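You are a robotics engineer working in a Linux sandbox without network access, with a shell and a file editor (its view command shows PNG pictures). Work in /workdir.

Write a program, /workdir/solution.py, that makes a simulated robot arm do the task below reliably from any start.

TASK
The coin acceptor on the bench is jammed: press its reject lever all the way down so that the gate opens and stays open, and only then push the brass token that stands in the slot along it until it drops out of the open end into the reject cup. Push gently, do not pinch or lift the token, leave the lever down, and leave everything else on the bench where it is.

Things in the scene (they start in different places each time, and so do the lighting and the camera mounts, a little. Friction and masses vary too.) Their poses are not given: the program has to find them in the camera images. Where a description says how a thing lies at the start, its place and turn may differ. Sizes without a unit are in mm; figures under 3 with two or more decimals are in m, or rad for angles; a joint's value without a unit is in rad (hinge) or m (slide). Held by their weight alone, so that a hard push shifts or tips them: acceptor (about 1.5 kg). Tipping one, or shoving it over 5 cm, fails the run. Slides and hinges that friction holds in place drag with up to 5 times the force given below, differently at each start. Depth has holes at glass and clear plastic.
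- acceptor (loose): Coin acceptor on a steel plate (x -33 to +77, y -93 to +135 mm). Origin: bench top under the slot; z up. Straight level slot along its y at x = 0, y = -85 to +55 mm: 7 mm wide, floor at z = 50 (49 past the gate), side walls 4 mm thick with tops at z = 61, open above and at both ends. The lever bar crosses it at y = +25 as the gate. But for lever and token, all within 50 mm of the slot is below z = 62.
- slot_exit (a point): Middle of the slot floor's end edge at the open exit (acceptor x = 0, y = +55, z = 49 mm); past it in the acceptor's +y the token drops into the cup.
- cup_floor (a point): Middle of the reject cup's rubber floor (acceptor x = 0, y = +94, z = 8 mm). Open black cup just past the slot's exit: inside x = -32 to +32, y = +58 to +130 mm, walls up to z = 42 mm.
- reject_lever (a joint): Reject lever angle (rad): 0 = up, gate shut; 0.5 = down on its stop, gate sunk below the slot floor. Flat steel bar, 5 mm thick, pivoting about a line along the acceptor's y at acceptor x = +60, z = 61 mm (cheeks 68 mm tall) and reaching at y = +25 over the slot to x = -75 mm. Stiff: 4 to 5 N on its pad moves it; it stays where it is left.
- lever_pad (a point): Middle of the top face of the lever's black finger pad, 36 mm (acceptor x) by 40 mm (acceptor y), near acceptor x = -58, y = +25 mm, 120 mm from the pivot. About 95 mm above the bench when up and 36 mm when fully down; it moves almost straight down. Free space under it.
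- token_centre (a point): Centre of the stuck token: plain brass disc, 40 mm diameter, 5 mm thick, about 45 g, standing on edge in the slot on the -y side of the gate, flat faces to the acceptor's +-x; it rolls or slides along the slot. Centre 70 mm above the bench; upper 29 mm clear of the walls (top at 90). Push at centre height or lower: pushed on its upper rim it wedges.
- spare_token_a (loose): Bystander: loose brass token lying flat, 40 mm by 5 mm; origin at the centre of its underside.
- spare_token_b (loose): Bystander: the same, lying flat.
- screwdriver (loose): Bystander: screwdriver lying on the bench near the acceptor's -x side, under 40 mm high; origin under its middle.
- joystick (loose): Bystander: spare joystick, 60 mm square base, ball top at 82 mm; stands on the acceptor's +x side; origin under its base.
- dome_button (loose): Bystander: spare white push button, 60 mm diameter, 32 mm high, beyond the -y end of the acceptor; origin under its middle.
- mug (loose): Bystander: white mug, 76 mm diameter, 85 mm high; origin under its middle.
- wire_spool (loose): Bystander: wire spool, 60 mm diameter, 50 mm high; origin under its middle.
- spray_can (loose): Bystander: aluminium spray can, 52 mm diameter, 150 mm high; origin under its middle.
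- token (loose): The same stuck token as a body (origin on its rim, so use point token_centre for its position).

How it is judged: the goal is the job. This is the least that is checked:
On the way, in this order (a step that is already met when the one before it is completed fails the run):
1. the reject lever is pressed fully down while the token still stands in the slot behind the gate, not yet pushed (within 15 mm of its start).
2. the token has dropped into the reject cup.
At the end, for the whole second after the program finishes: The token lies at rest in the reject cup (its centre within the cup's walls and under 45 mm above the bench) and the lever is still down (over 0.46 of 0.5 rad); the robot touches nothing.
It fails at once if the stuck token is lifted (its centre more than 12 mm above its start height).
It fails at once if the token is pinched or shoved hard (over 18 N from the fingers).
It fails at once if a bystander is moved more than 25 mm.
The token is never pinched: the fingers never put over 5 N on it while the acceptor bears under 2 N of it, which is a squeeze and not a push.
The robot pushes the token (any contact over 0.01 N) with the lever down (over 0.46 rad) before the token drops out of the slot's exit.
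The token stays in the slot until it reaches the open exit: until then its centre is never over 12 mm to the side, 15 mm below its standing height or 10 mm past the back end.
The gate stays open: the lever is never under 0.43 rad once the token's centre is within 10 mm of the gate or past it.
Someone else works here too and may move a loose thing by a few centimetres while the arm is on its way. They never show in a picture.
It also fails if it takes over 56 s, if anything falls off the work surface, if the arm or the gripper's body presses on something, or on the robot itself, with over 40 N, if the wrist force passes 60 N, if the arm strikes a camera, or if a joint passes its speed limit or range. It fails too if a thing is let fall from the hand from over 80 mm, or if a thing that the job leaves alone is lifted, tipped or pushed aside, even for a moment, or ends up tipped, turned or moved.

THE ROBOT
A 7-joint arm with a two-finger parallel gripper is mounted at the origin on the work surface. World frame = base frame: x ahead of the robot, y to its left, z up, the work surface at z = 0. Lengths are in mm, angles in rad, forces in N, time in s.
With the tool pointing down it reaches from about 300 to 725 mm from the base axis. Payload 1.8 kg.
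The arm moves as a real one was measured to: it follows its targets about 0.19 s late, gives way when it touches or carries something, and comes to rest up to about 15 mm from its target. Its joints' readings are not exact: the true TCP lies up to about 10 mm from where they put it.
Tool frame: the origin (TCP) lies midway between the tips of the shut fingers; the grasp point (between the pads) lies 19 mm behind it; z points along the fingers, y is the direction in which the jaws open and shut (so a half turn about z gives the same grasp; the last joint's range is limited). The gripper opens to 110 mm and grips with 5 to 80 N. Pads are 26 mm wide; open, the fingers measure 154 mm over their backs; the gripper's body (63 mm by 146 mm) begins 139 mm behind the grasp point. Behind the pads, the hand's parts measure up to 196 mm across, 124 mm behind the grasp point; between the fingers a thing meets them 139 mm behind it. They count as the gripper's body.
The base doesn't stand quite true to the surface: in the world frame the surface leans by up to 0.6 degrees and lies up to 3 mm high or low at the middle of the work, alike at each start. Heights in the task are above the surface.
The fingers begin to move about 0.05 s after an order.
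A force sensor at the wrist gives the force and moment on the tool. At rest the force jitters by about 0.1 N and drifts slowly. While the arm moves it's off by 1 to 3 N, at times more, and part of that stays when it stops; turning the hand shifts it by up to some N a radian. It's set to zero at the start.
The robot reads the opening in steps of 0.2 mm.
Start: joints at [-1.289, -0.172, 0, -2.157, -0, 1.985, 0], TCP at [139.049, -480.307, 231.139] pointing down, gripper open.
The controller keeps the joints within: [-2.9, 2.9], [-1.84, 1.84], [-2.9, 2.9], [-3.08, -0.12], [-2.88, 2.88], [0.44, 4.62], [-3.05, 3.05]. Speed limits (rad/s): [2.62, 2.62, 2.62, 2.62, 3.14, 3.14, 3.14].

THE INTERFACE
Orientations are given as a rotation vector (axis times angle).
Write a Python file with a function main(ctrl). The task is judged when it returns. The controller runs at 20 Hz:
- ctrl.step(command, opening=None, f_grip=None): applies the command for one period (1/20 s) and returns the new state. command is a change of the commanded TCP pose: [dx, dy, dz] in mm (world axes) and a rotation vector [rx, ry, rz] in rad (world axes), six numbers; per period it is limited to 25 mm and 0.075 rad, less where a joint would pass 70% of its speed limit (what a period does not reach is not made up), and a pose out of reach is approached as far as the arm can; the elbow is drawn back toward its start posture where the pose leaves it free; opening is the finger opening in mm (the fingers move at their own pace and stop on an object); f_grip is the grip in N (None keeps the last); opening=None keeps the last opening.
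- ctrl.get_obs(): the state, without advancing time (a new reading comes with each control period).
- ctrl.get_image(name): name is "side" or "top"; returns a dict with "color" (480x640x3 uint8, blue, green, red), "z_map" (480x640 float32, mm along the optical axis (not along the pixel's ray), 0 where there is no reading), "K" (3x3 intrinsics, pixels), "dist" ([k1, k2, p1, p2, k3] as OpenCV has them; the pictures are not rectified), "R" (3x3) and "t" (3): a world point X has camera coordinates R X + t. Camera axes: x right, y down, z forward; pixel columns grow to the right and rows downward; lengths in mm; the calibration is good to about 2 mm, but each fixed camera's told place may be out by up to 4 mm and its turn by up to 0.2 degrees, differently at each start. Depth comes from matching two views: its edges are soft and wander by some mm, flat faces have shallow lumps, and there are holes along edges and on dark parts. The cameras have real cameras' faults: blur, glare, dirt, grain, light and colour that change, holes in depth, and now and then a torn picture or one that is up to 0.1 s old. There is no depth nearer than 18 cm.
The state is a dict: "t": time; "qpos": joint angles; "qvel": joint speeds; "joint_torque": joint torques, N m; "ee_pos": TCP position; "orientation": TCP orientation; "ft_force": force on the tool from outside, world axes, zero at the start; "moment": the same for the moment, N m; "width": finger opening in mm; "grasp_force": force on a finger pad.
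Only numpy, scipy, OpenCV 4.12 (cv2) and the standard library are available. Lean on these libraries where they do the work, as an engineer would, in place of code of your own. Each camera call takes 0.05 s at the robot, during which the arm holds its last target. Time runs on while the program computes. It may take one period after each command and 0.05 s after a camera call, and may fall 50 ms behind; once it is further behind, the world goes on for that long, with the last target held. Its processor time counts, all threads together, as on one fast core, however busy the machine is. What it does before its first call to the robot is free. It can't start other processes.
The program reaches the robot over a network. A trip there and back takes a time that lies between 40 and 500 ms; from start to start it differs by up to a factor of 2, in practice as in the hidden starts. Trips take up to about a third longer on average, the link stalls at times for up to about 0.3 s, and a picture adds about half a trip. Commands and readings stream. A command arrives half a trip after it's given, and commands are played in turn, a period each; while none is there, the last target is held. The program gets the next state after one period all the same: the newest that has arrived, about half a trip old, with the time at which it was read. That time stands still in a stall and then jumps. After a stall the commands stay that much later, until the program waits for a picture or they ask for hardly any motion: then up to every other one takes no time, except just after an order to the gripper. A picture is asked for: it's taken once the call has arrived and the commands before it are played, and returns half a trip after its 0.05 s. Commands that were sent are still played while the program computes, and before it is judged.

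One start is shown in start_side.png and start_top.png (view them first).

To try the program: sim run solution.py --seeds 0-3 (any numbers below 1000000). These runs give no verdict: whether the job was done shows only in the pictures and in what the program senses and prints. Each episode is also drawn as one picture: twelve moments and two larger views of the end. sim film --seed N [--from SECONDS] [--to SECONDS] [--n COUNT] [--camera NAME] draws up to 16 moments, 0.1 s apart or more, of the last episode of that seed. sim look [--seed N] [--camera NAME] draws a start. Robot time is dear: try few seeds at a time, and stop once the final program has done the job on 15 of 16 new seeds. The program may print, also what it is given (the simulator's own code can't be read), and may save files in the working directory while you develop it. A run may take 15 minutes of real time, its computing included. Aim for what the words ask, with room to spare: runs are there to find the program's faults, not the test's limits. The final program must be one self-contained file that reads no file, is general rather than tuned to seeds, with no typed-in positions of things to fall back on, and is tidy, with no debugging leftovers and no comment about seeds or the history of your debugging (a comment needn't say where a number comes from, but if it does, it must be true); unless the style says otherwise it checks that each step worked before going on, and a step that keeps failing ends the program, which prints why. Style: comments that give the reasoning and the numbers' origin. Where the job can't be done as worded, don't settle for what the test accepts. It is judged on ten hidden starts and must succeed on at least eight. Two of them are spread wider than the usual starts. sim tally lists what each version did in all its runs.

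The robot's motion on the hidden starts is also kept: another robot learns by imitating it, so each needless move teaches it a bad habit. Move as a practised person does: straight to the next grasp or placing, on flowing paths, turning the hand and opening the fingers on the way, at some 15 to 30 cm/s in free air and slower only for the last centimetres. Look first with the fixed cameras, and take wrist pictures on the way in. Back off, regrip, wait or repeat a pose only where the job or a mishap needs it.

View /workdir/start_side.png

View /workdir/start_top.png

```bash
cd /workdir; ls -la; sim --help; sim run --help; sim look --help; sim film --help; nproc; python3 -V
```

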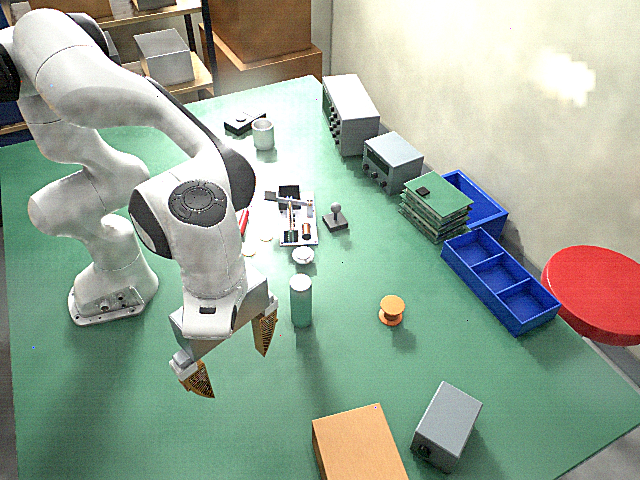

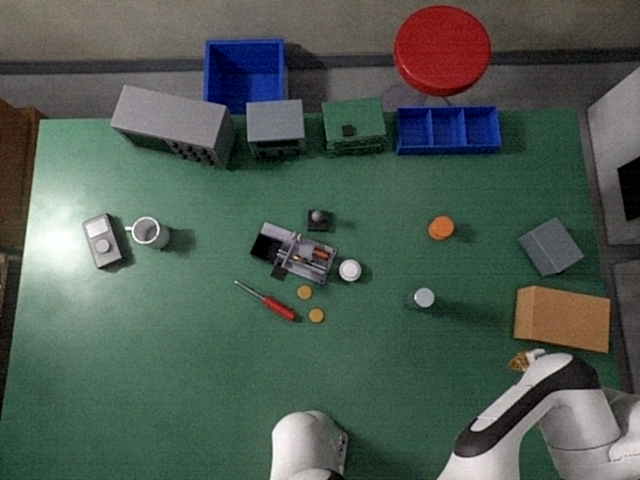

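```text
total 1036
drwxr-xr-x  3 agent agent   4096 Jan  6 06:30 .
drwxr-xr-x 23 root  root    4096 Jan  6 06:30 ..
drwxr-xr-x  2 agent agent   4096 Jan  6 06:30 pics
-rw-r--r--  1 agent agent 597845 Jan  1  1970 start_side.png
-rw-r--r--  1 agent agent 446857 Jan  1  1970 start_top.png
usage: sim [-h] {run,look,film,tally} ...

positional arguments:
  {run,look,film,tally}

options:
  -h, --help            show this help message and exit
usage: sim run [-h] [--seeds SEEDS] [--film] program

positional arguments:
  program

options:
  -h, --help     show this help message and exit
  --seeds SEEDS
  --film
usage: sim look [-h] [--seed SEED] [--camera CAMERA]

options:
  -h, --help       show this help message and exit
  --seed SEED
  --camera CAMERA
usage: sim film [-h] [--seed SEED] [--from START] [--to STOP] [--n N]
                [--camera CAMERA]

options:
  -h, --help       show this help message and exit
  --seed SEED
  --from START
  --to STOP
  --n N
  --camera CAMERA
4
Python 3.13.15
```

```bash
cd /workdir; mkdir -p data; cat > grab.py <<'E'
import numpy as np, pickle, time, os
def main(ctrl):
    o=ctrl.get_obs(); 
    out=[]
    for n in ["top","side","top","side"]:
        im=ctrl.get_image(n); out.append((n,im)); print(n,ctrl.get_obs()['t'])
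    k=len(os.listdir('/workdir/data'))
    pickle.dump((o,out),open('/workdir/data/g_%d_%d.pkl'%(k,int(out[0][1]['t'][0]*1000)),'wb'))
    print(o); 
    for n,im in out[:2]: print({k:v for k,v in im.items() if k not in('color','z_map')})
E
time sim run grab.py --seeds 0-1; ls data pics; sim look --seed 2; sim tally
```

```text
seed 0: ran (2.18 s)
  peaks (forces smoothed over 0.04 s; joint_speed as a share of its limit): {'wrist_N': 0.05, 'joint_speed': 0.0}
  printed:
    top 0.1583
    side 0.375
    top 0.6083
    side 0.8333
    {'t': 0.0, 'qpos': array([-1.28900670e+00, -1.72075534e-01,  6.84214985e-05, -2.15627265e+00,
           -1.30327935e-07,  1.98516276e+00,  1.45717233e-05]), 'qvel': array([-0.00065664, -0.00033216, -0.00053295, -0.00017507,  0.0001281 ,
            0.00099746,  0.0001835 ]), 'joint_torque': array([  0.02954782, -27.1669336 ,  -0.08400063,  24.96884306,
             0.74791073,   2.59708318,   0.03808894]), 'ee_pos': array([ 139.15336918, -480.56280326,  231.5319983 ]), 'orientation': array([ 2.51096209e+00, -1.88705278e+00,  1.20118953e-03]), 'ft_force': array([0., 0., 0.]), 'moment': array([-0.00373422, -0.00241543, -0.00561686]), 'grasp_force': 0.0, 'width': 110.40899999999999}
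    {'K': array([[425.72,   0.  , 319.5 ],
           [  0.  , 425.72, 239.5 ],
           [  0.  ,   0.  ,   1.  ]]), 'dist': array([-0.05,  0.06,  0.  ,  0.  ,  0.  ]), 'R': array([[-0.02257646, -0.99974297,  0.00207141],
           [-0.97376391,  0.02152042, -0.22654077],
           [ 0.22643796, -0.00713156, -0.97399948]]), 't': array([ -38.50612227,  537.02958501, 1103.23198532])}
    {'K': array([[489.59,   0.  , 316.41],
           [  0.  , 489.59, 217.19],
           [  0.  ,   0.  ,   1.  ]]), 'dist': array([0., 0., 0., 0., 0.]), 'R': array([[ 0.89471446, -0.44656664,  0.00801622],
           [-0.30230305, -0.61869333, -0.72514235],
           [ 0.32878397,  0.64637203, -0.68855233]]), 't': array([-500.14130999,  191.45805161, 1282.49098331])}
seed 1: ran (1.99 s)
  peaks (forces smoothed over 0.04 s; joint_speed as a share of its limit): {'wrist_N': 0.05, 'joint_speed': 0.0}
  printed:
    top 0.125
    side 0.3083
    top 0.4917
    side 0.65
    {'t': 0.0, 'qpos': array([-1.28899729e+00, -1.72066909e-01,  5.52965370e-05, -2.15628202e+00,
            2.52826231e-06,  1.98518765e+00, -4.03049402e-06]), 'qvel': array([-5.64162031e-04, -9.72957929e-05,  6.73643419e-04,  3.72040340e-04,
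            2.07488999e-04,  5.17409118e-04,  3.64683882e-04]), 'joint_torque': array([  0.03388354, -27.13467172,  -0.06849117,  25.00724722,
             0.77664921,   2.60947401,   0.0375838 ]), 'ee_pos': array([ 139.1536756 , -480.566664  ,  231.52544995]), 'orientation': array([ 2.51097498e+00, -1.88703494e+00,  1.21426029e-03]), 'ft_force': array([0., 0., 0.]), 'moment': array([ 0.00554278, -0.01268162,  0.00375199]), 'grasp_force': 0.0, 'width': 110.40899999999999}
    {'K': array([[425.72,   0.  , 319.5 ],
           [  0.  , 425.72, 239.5 ],
           [  0.  ,   0.  ,   1.  ]]), 'dist': array([-0.05,  0.06,  0.  ,  0.  ,  0.  ]), 'R': array([[-0.0384462 , -0.99925082, -0.00443643],
           [-0.97153772,  0.03841772, -0.23374887],
           [ 0.23374419, -0.00467659, -0.97228688]]), 't': array([ -16.95025451,  536.08924884, 1124.84844952])}
    {'K': array([[489.59,   0.  , 316.41],
           [  0.  , 489.59, 217.19],
           [  0.  ,   0.  ,   1.  ]]), 'dist': array([0., 0., 0., 0., 0.]), 'R': array([[ 0.88344305, -0.4681672 , -0.0186506 ],
           [-0.33753965, -0.60832906, -0.71833331],
           [ 0.32495439,  0.64090189, -0.69544907]]), 't': array([-484.49849655,  215.96172505, 1285.39464745])}
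2 run
data:
g_0_-16950.pkl
g_1_-38506.pkl

pics:
picture: /workdir/pics/look_1.png
version 1, grab.py: 2 runs, on seeds 0-1; peak wrist force 0 N, highest fall 0 mm, largest shift of a thing to be left alone 0 mm
The program as it stands hasn't run.

real	0m16.670s
user	0m0.068s
sys	0m0.025s
```

```bash
cd /workdir; cat > grab.py <<'E'
import numpy as np, pickle, time, os
def main(ctrl):
    o=ctrl.get_obs(); 
    out=[]
    for n in ["top","side","top","side","top","side"]:
        im=ctrl.get_image(n); out.append((n,im))
    tag=abs(int(out[0][1]['t'][0]*1000))
    pickle.dump((o,out),open('/workdir/data/h_%d.pkl'%tag,'wb'))
    print(tag)
E
time sim run grab.py --seeds 2-7 | grep -A2 -E '^seed' | grep -v peaks; ls data
cat > v.py <<'E'
import pickle,cv2,numpy as np,glob
def ortho(im,c,h,half=170,s=3):
    g=np.arange(-half,half,1/s); X,Y=np.meshgrid(g,g)
    P=np.stack([c[0]-Y,c[1]-X,X*0+h],-1).reshape(-1,3)
    uv=cv2.projectPoints(P,cv2.Rodrigues(im['R'])[0],im['t'],im['K'],im['dist'])[0].reshape(len(g),len(g),2).astype(np.float32)
    return cv2.remap(im['color'],uv[...,0],uv[...,1],cv2.INTER_CUBIC)
def cloud(im):
    u,v=np.meshgrid(np.arange(640),np.arange(480))
    n=cv2.undistortPoints(np.stack([u,v],-1).reshape(-1,1,2).astype(np.float64),im['K'],im['dist']).reshape(480,640,2)
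    z=im['z_map']; P=np.dstack([n*z[...,None],z]); W=(P-im['t'])@im['R']; W[z==0]=np.nan
    return W
if __name__=='__main__':
    o,out=pickle.load(open('data/g_1_-38506.pkl','rb'))
    rows=[]
    for n,im in out[:2]:
        print(n,-im['R'].T@im['t'])
        W=cloud(im); h=W[...,2]
        hc=cv2.applyColorMap(np.clip((np.nan_to_num(h)+10)*2.2,0,255).astype(np.uint8),cv2.COLORMAP_TURBO); hc[np.isnan(h)]=0
        cv2.imwrite('pics/full_%s.png'%n,np.hstack([im['color'],hc]))
        c=(295,255) if n=='top' else (295,215)
        f=lambda a,i:cv2.resize(a[c[1]-60:c[1]+60,c[0]-60:c[0]+60],None,fx=6,fy=6,interpolation=i)
        rows.append(np.hstack([f(im['color'],cv2.INTER_CUBIC),f(hc,0)]))
    cv2.imwrite('pics/a.png',np.vstack(rows))
E
python3 v.py
```

View /workdir/pics/a.png

View /workdir/pics/look_1.png

```text
seed 2: ran (2.87 s)
  printed:
--
seed 3: ran (2.38 s)
  printed:
--
seed 4: ran (2.48 s)
  printed:
--
seed 5: ran (2.73 s)
  printed:
--
seed 6: ran (2.29 s)
  printed:
--
seed 7: ran (2.43 s)
  printed:
g_0_-16950.pkl
g_1_-38506.pkl
h_1806.pkl
h_5076.pkl
h_64668.pkl
h_69675.pkl
h_76727.pkl
h_80052.pkl
top [ 272.2570959   -42.18556547 1196.28623743]
side [  83.69954327 -933.85890137 1025.90573473]

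real	0m28.868s
user	0m0.077s
sys	0m0.019s
```

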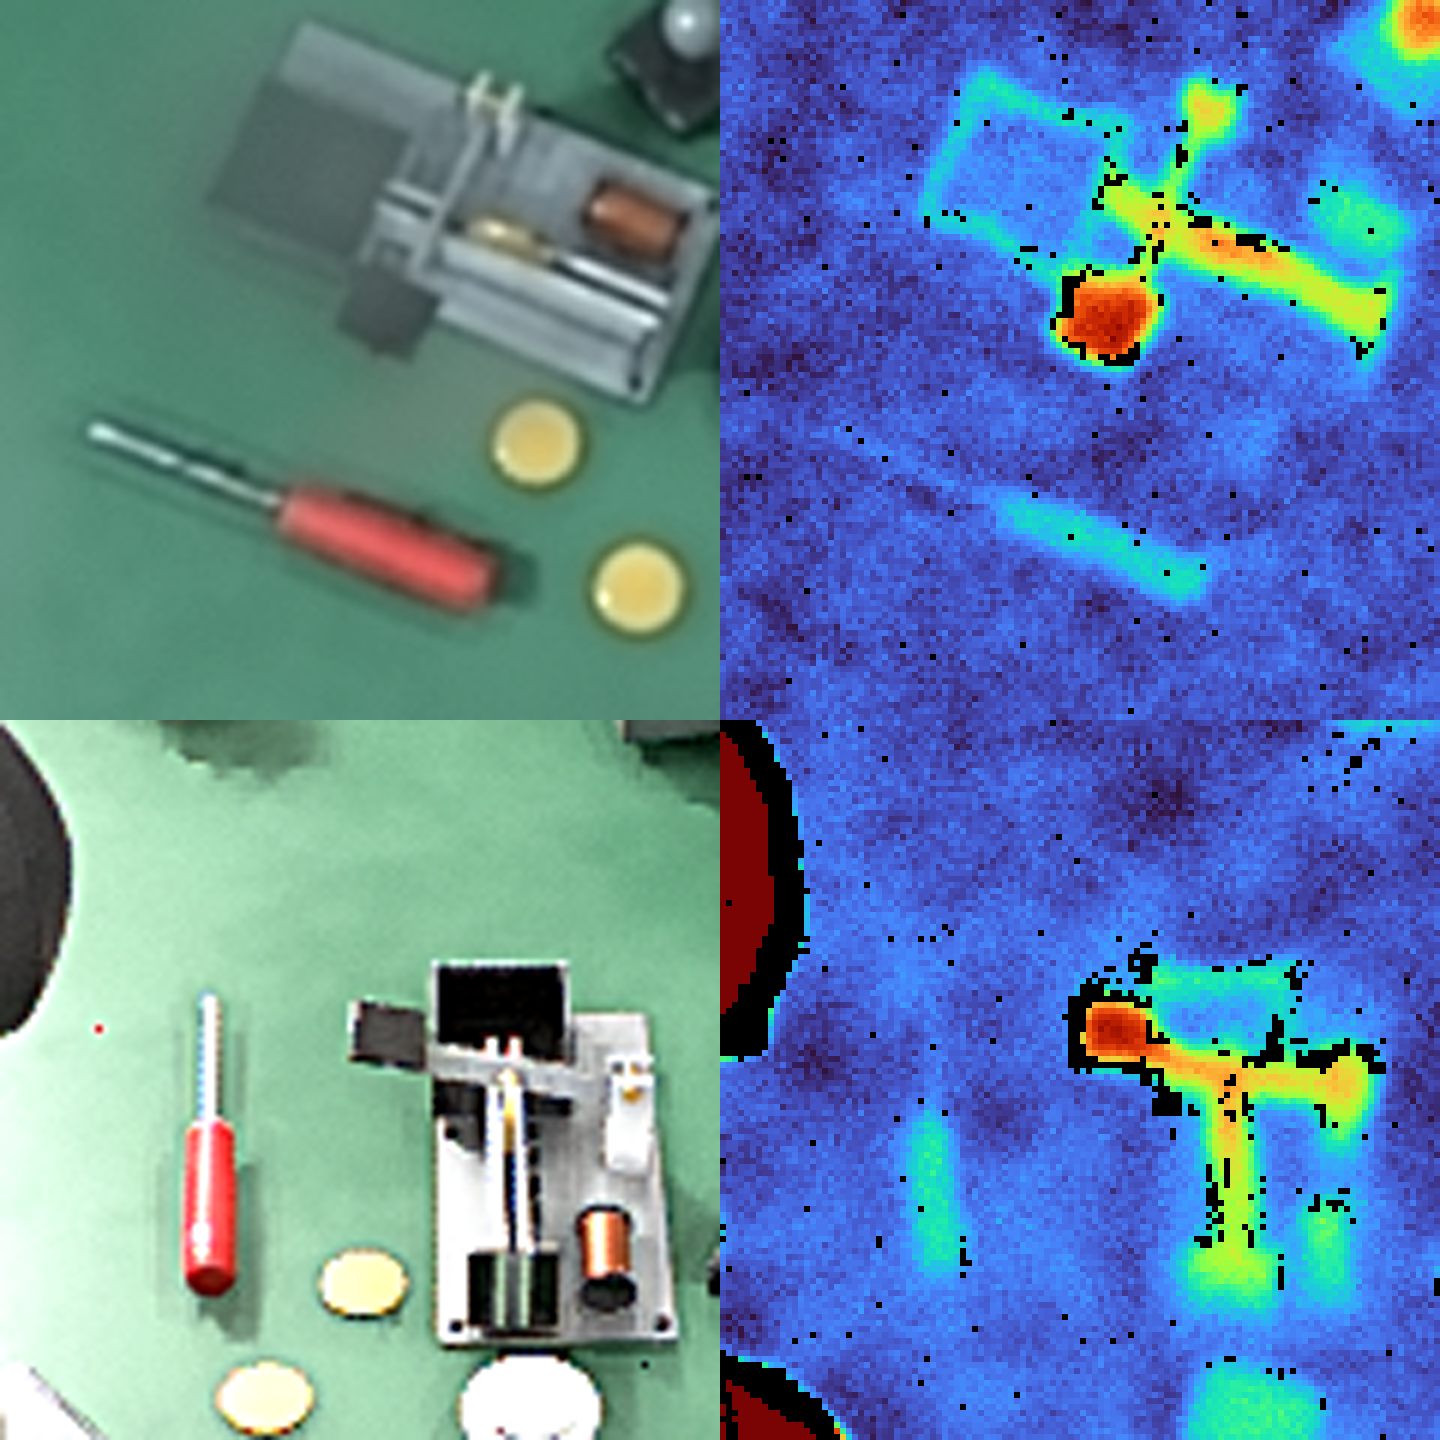

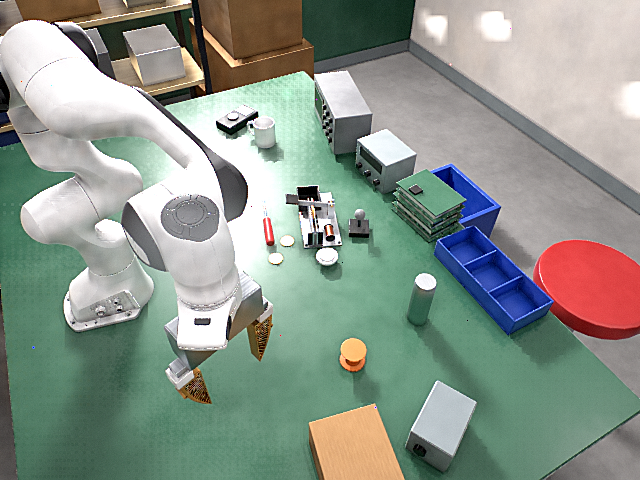

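```bash
cd /workdir; cat > v2.py <<'E'
from v import *
rows=[[],[]]
for f in sorted(glob.glob('data/*.pkl')):
    o,out=pickle.load(open(f,'rb'))
    for k,(n,im) in enumerate(out[:2]):
        uv=cv2.projectPoints(np.array([[520.,20,40]]),cv2.Rodrigues(im['R'])[0],im['t'],im['K'],im['dist'])[0].ravel().astype(int)
        a=im['color'][uv[1]-80:uv[1]+80,uv[0]-80:uv[0]+80]
        rows[k].append(cv2.resize(a,None,fx=2.7,fy=2.7,interpolation=cv2.INTER_CUBIC))
cv2.imwrite('pics/a.png',np.vstack([np.hstack(rows[0][:4]),np.hstack(rows[1][:4]),np.hstack(rows[0][4:]),np.hstack(rows[1][4:])]))
E
python3 v2.py
```

View /workdir/pics/a.png

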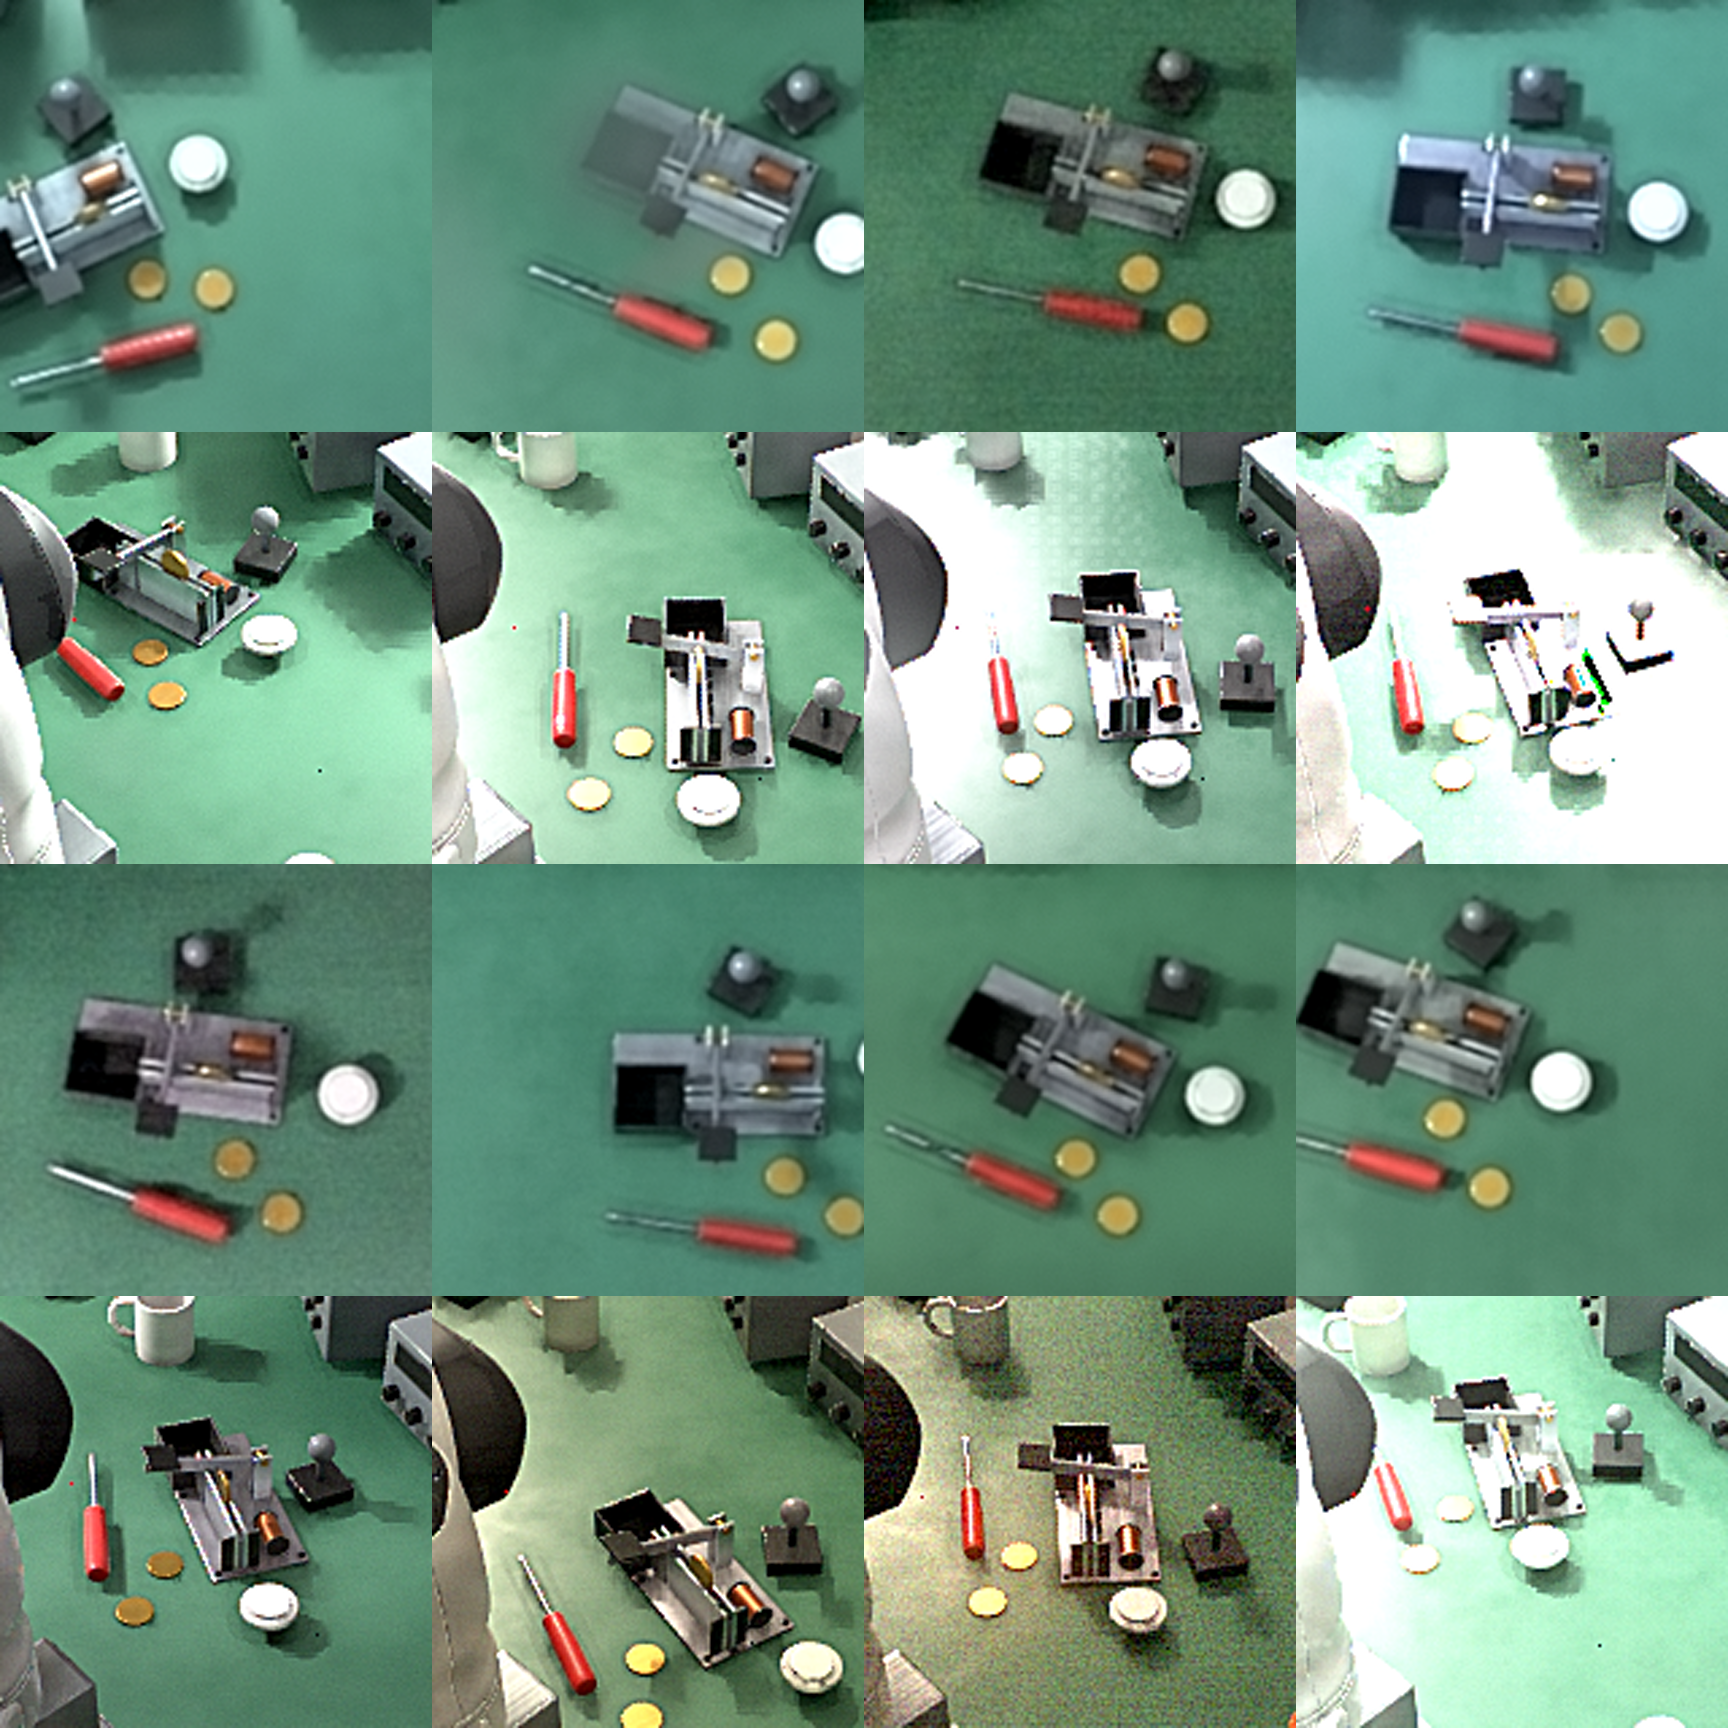

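```bash
cd /workdir; cat > m.py <<'E'
from v import *
import time
from scipy.optimize import least_squares
# x0,x1,y0,y1,z0,z1
B=[(-33,77,-93,135,0,5),(-7.5,7.5,-85,55,0,61),(-35,-32,55,133,0,42),(32,35,55,133,0,42),(-35,35,130,133,0,42),(-35,35,55,58,0,42),(52,68,15,35,0,68),(-75,-40,5,45,90,95),(-40,60,22.5,27.5,60,75),(30,52,-72,-35,0,35)]
def tmpl(yaw,res=5,half=150):
    g=np.arange(-half,half+1,res); X,Y=np.meshgrid(g,g,indexing='ij')
    c,s=np.cos(yaw),np.sin(yaw); x=c*X+s*Y; y=-s*X+c*Y; H=np.zeros(X.shape,np.float32)
    for b in B: H=np.where((x>=b[0]-1)&(x<=b[1]+1)&(y>=b[2]-1)&(y<=b[3]+1),np.maximum(H,b[5]),H)
    M=((x>-95)&(x<85)&(y>-95)&(y<145)).astype(np.float32)
    return H.astype(np.float32),M
def coarse(W):
    P=W[np.isfinite(W[...,2])]; P=P[(P[:,0]>150)&(P[:,0]<900)&(abs(P[:,1])<500)]
    H=np.zeros((151,201),np.float32); np.maximum.at(H,(np.round((P[:,0]-150)/5).astype(int),np.round((P[:,1]+500)/5).astype(int)),np.clip(P[:,2],0,130))
    best=[]
    for yaw in np.radians(np.arange(-180,180,5)):
        T,M=tmpl(yaw); r=cv2.matchTemplate(H,T,cv2.TM_SQDIFF,mask=M)/M.sum(); i,j=np.unravel_index(r.argmin(),r.shape)
        best.append((r[i,j]**.5,150+(i+30)*5,-500+(j+30)*5,yaw))
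    return min(best)
def loc(P,p):
    c,s=np.cos(p[3]),np.sin(p[3]); return (P-p[:3])@np.array([[c,-s,0],[s,c,0],[0,0,1]])
Bn=np.array(B); C=(Bn[:,::2]+Bn[:,1::2])/2; Hs=(Bn[:,1::2]-Bn[:,::2])/2
def sdf(Q):
    d=abs(Q[:,None]-C)-Hs
    return (np.linalg.norm(np.maximum(d,0),axis=2)+np.minimum(d.max(2),0)).min(1)
def fine(W,p):
    P=W[np.isfinite(W[...,2])]; Q=loc(P,p); k=(Q[:,0]>-95)&(Q[:,0]<85)&(Q[:,1]>-95)&(Q[:,1]<145)&(Q[:,2]>25)&(Q[:,2]<110); P=P[k]
    return least_squares(lambda q:sdf(loc(P,q)),p,loss='cauchy',f_scale=3,x_scale=[1,1,1,.01]).x
if __name__=='__main__':
  acc={'top':[], 'side':[]}; col={'top':[], 'side':[]}; poses={}
  for f in sorted(glob.glob('data/[gh]*.pkl')):
    o,out=pickle.load(open(f,'rb'))
    e,x,y,yaw=coarse(cloud(out[0][1])); print(f,e,x,y,yaw)
    for n,im in out:
        W=cloud(im); p=fine(W,np.array([x,y,0,yaw])); print('  ',n,p.round(2))
        ok=np.isfinite(W[...,2]); Q=loc(W[ok],p); k=(abs(Q[:,0])<110)&(abs(Q[:,1]-20)<140); acc[n].append(Q[k]); col[n].append(im['color'][ok][k])
  import matplotlib; matplotlib.use('Agg'); import matplotlib.pyplot as plt
  fig,ax=plt.subplots(2,3,figsize=(20,14))
  for i,n in enumerate(acc):
    Q=np.vstack(acc[n]); Q=Q[Q[:,2].argsort()]; ax[i,0].scatter(Q[:,0],Q[:,1],c=Q[:,2],s=2,cmap='turbo',vmin=0,vmax=100)
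    k=(abs(Q[:,1]-25)<8); ax[i,1].plot(Q[k,0],Q[k,2],',');k=(abs(Q[:,1]+55)<8); ax[i,1].plot(Q[k,0],Q[k,2],','); k=abs(Q[:,0])<8; ax[i,2].plot(Q[k,1],Q[k,2],',')
    for a in ax[i]: a.set_aspect('equal'); a.grid()
  plt.tight_layout(); plt.savefig('pics/a.png',dpi=85)
E
python3 m.py
```

```text
data/g_0_-16950.pkl 15.849202 515 180 0.3490658503988659
   top [ 5.1257e+02  1.7741e+02 -8.0000e+00  4.3000e-01]
   side [ 5.1505e+02  1.7266e+02 -6.7600e+00  4.4000e-01]
   top [ 5.1113e+02  1.7779e+02 -9.1800e+00  4.2000e-01]
   side [ 5.1599e+02  1.7138e+02 -7.7500e+00  4.4000e-01]
data/g_1_-38506.pkl 16.515455 555 -40 -0.4363323129985824
   top [ 5.5172e+02 -4.2570e+01 -3.1400e+00 -4.3000e-01]
   side [ 5.4505e+02 -4.3510e+01 -1.1300e+00 -4.5000e-01]
   top [ 5.522e+02 -4.126e+01 -4.060e+00 -4.300e-01]
   side [ 5.4468e+02 -4.2990e+01 -4.8600e+00 -4.3000e-01]
data/h_1806.pkl 16.562134 560 -5 -0.3490658503988659
   top [ 5.5705e+02 -6.6000e+00 -5.8700e+00 -3.5000e-01]
   side [ 5.5526e+02 -3.6100e+00 -5.6000e+00 -3.5000e-01]
   top [ 5.5762e+02 -6.2000e+00 -6.5400e+00 -3.7000e-01]
   side [ 5.566e+02 -3.060e+00 -4.730e+00 -3.700e-01]
   top [ 5.577e+02 -5.760e+00 -5.800e+00 -3.400e-01]
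   side [ 5.5512e+02 -2.1800e+00 -4.0300e+00 -3.4000e-01]
data/h_5076.pkl 18.2175 530 15 -0.17453292519943295
   top [ 5.2987e+02  1.4610e+01  2.3800e+00 -1.8000e-01]
   side [ 5.3308e+02  1.2490e+01 -3.0000e+00 -1.6000e-01]
   top [ 5.3106e+02  1.4320e+01  2.0900e+00 -1.9000e-01]
   side [ 5.3288e+02  1.4070e+01 -3.4300e+00 -2.0000e-01]
   top [ 5.3012e+02  1.4580e+01  1.0600e+00 -2.0000e-01]
   side [ 5.3226e+02  1.6320e+01 -4.8700e+00 -1.9000e-01]
data/h_64668.pkl 15.744393 530 50 -0.08726646259971647
   top [ 5.2946e+02  4.7110e+01 -7.0800e+00 -8.0000e-02]
   side [ 5.3464e+02  5.5990e+01 -7.0100e+00 -1.2000e-01]
   top [ 5.2786e+02  4.8970e+01 -7.2600e+00 -1.1000e-01]
   side [ 5.3278e+02  5.5730e+01 -7.9300e+00 -1.2000e-01]
   top [ 5.2805e+02  4.6970e+01 -7.7100e+00 -1.1000e-01]
   side [ 5.339e+02  5.554e+01 -6.050e+00 -9.000e-02]
data/h_69675.pkl 16.668665 515 -75 0.08726646259971647
   top [ 5.1377e+02 -7.6260e+01 -8.2000e-01  6.0000e-02]
   side [ 5.139e+02 -7.246e+01 -7.720e+00  1.200e-01]
   top [ 5.1345e+02 -7.7450e+01 -1.1000e+00  6.0000e-02]
   side [ 5.104e+02 -6.846e+01 -8.580e+00  9.000e-02]
   top [ 5.1323e+02 -7.5210e+01 -1.2900e+00  6.0000e-02]
   side [ 5.1334e+02 -7.0500e+01 -6.7700e+00  1.2000e-01]
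data/h_76727.pkl 14.963064 535 40 -0.3490658503988659
   top [ 5.3717e+02  3.9190e+01 -9.8300e+00 -3.9000e-01]
   side [ 5.3671e+02  4.1800e+01 -5.2200e+00 -3.5000e-01]
   top [ 5.3642e+02  3.8330e+01 -9.8000e+00 -3.8000e-01]
   side [ 5.3574e+02  4.2600e+01 -5.6500e+00 -3.6000e-01]
   top [ 5.3534e+02  3.7240e+01 -1.1060e+01 -3.8000e-01]
   side [ 5.360e+02  4.409e+01 -7.300e+00 -3.700e-01]
data/h_80052.pkl 17.006433 560 125 -0.2617993877991494
   top [ 5.5988e+02  1.2277e+02 -1.1100e+00 -2.3000e-01]
   side [ 5.555e+02  1.294e+02 -4.510e+00 -2.400e-01]
   top [ 5.5840e+02  1.2341e+02 -1.1200e+00 -2.5000e-01]
   side [ 5.5830e+02  1.2881e+02 -3.6200e+00 -2.2000e-01]
   top [ 5.5784e+02  1.2263e+02 -1.8000e+00 -2.5000e-01]
   side [ 5.5914e+02  1.3029e+02 -4.8900e+00 -2.2000e-01]
Traceback (most recent call last):
  File "/workdir/m.py", line 37, in <module>
    import matplotlib; matplotlib.use('Agg'); import matplotlib.pyplot as plt
    ^^^^^^^^^^^^^^^^^
ModuleNotFoundError: No module named 'matplotlib'
```

```bash
cd /workdir; python3 - <<'E'
s=open('m.py').read()
s=s[:s.index('  import matplotlib')]+'''  rows=[]
  def plot(u,v,c,ur,vr,s=2.5):
    I=np.full((700,700,3),255,np.uint8)
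    for g in range(-200,200,20):
        cv2.line(I,(int((g-ur)*s),0),(int((g-ur)*s),699),(200,200,200)); cv2.line(I,(0,int((vr-g)*s)),(699,int((vr-g)*s)),(200,200,200))
        cv2.putText(I,str(g),(int((g-ur)*s),12),0,.35,0); cv2.putText(I,str(g),(0,int((vr-g)*s)),0,.35,0)
    for a,b,k in zip(u,v,c): cv2.circle(I,(int((a-ur)*s),int((vr-b)*s)),1,tuple(map(int,k)),-1)
    return I
  for n in acc:
    Q=np.vstack(acc[n]); cc=np.vstack(col[n]); o=Q[:,2].argsort(); Q=Q[o]; cc=cc[o]
    t=cv2.applyColorMap(np.clip(Q[:,2]*2.5,0,255).astype(np.uint8)[:,None],cv2.COLORMAP_TURBO)[:,0]
    k=(abs(Q[:,1]-25)<8); k2=(abs(Q[:,1]+55)<8); k3=abs(Q[:,0])<8; k4=abs(Q[:,0]-42)<8
    rows.append(np.hstack([plot(Q[:,0],Q[:,1],t,-130,150),plot(np.r_[Q[k,0],Q[k2,0]],np.r_[Q[k,2],Q[k2,2]-120],np.r_[t[k],t[k2]],-130,130),plot(np.r_[Q[k3,1],Q[k4,1]],np.r_[Q[k3,2],Q[k4,2]-120],np.r_[t[k3],t[k4]],-130,130)]))
  cv2.imwrite('pics/a.png',np.vstack(rows))
'''
open('m.py','w').write(s)
E
python3 m.py >/dev/null
```

View /workdir/pics/a.png

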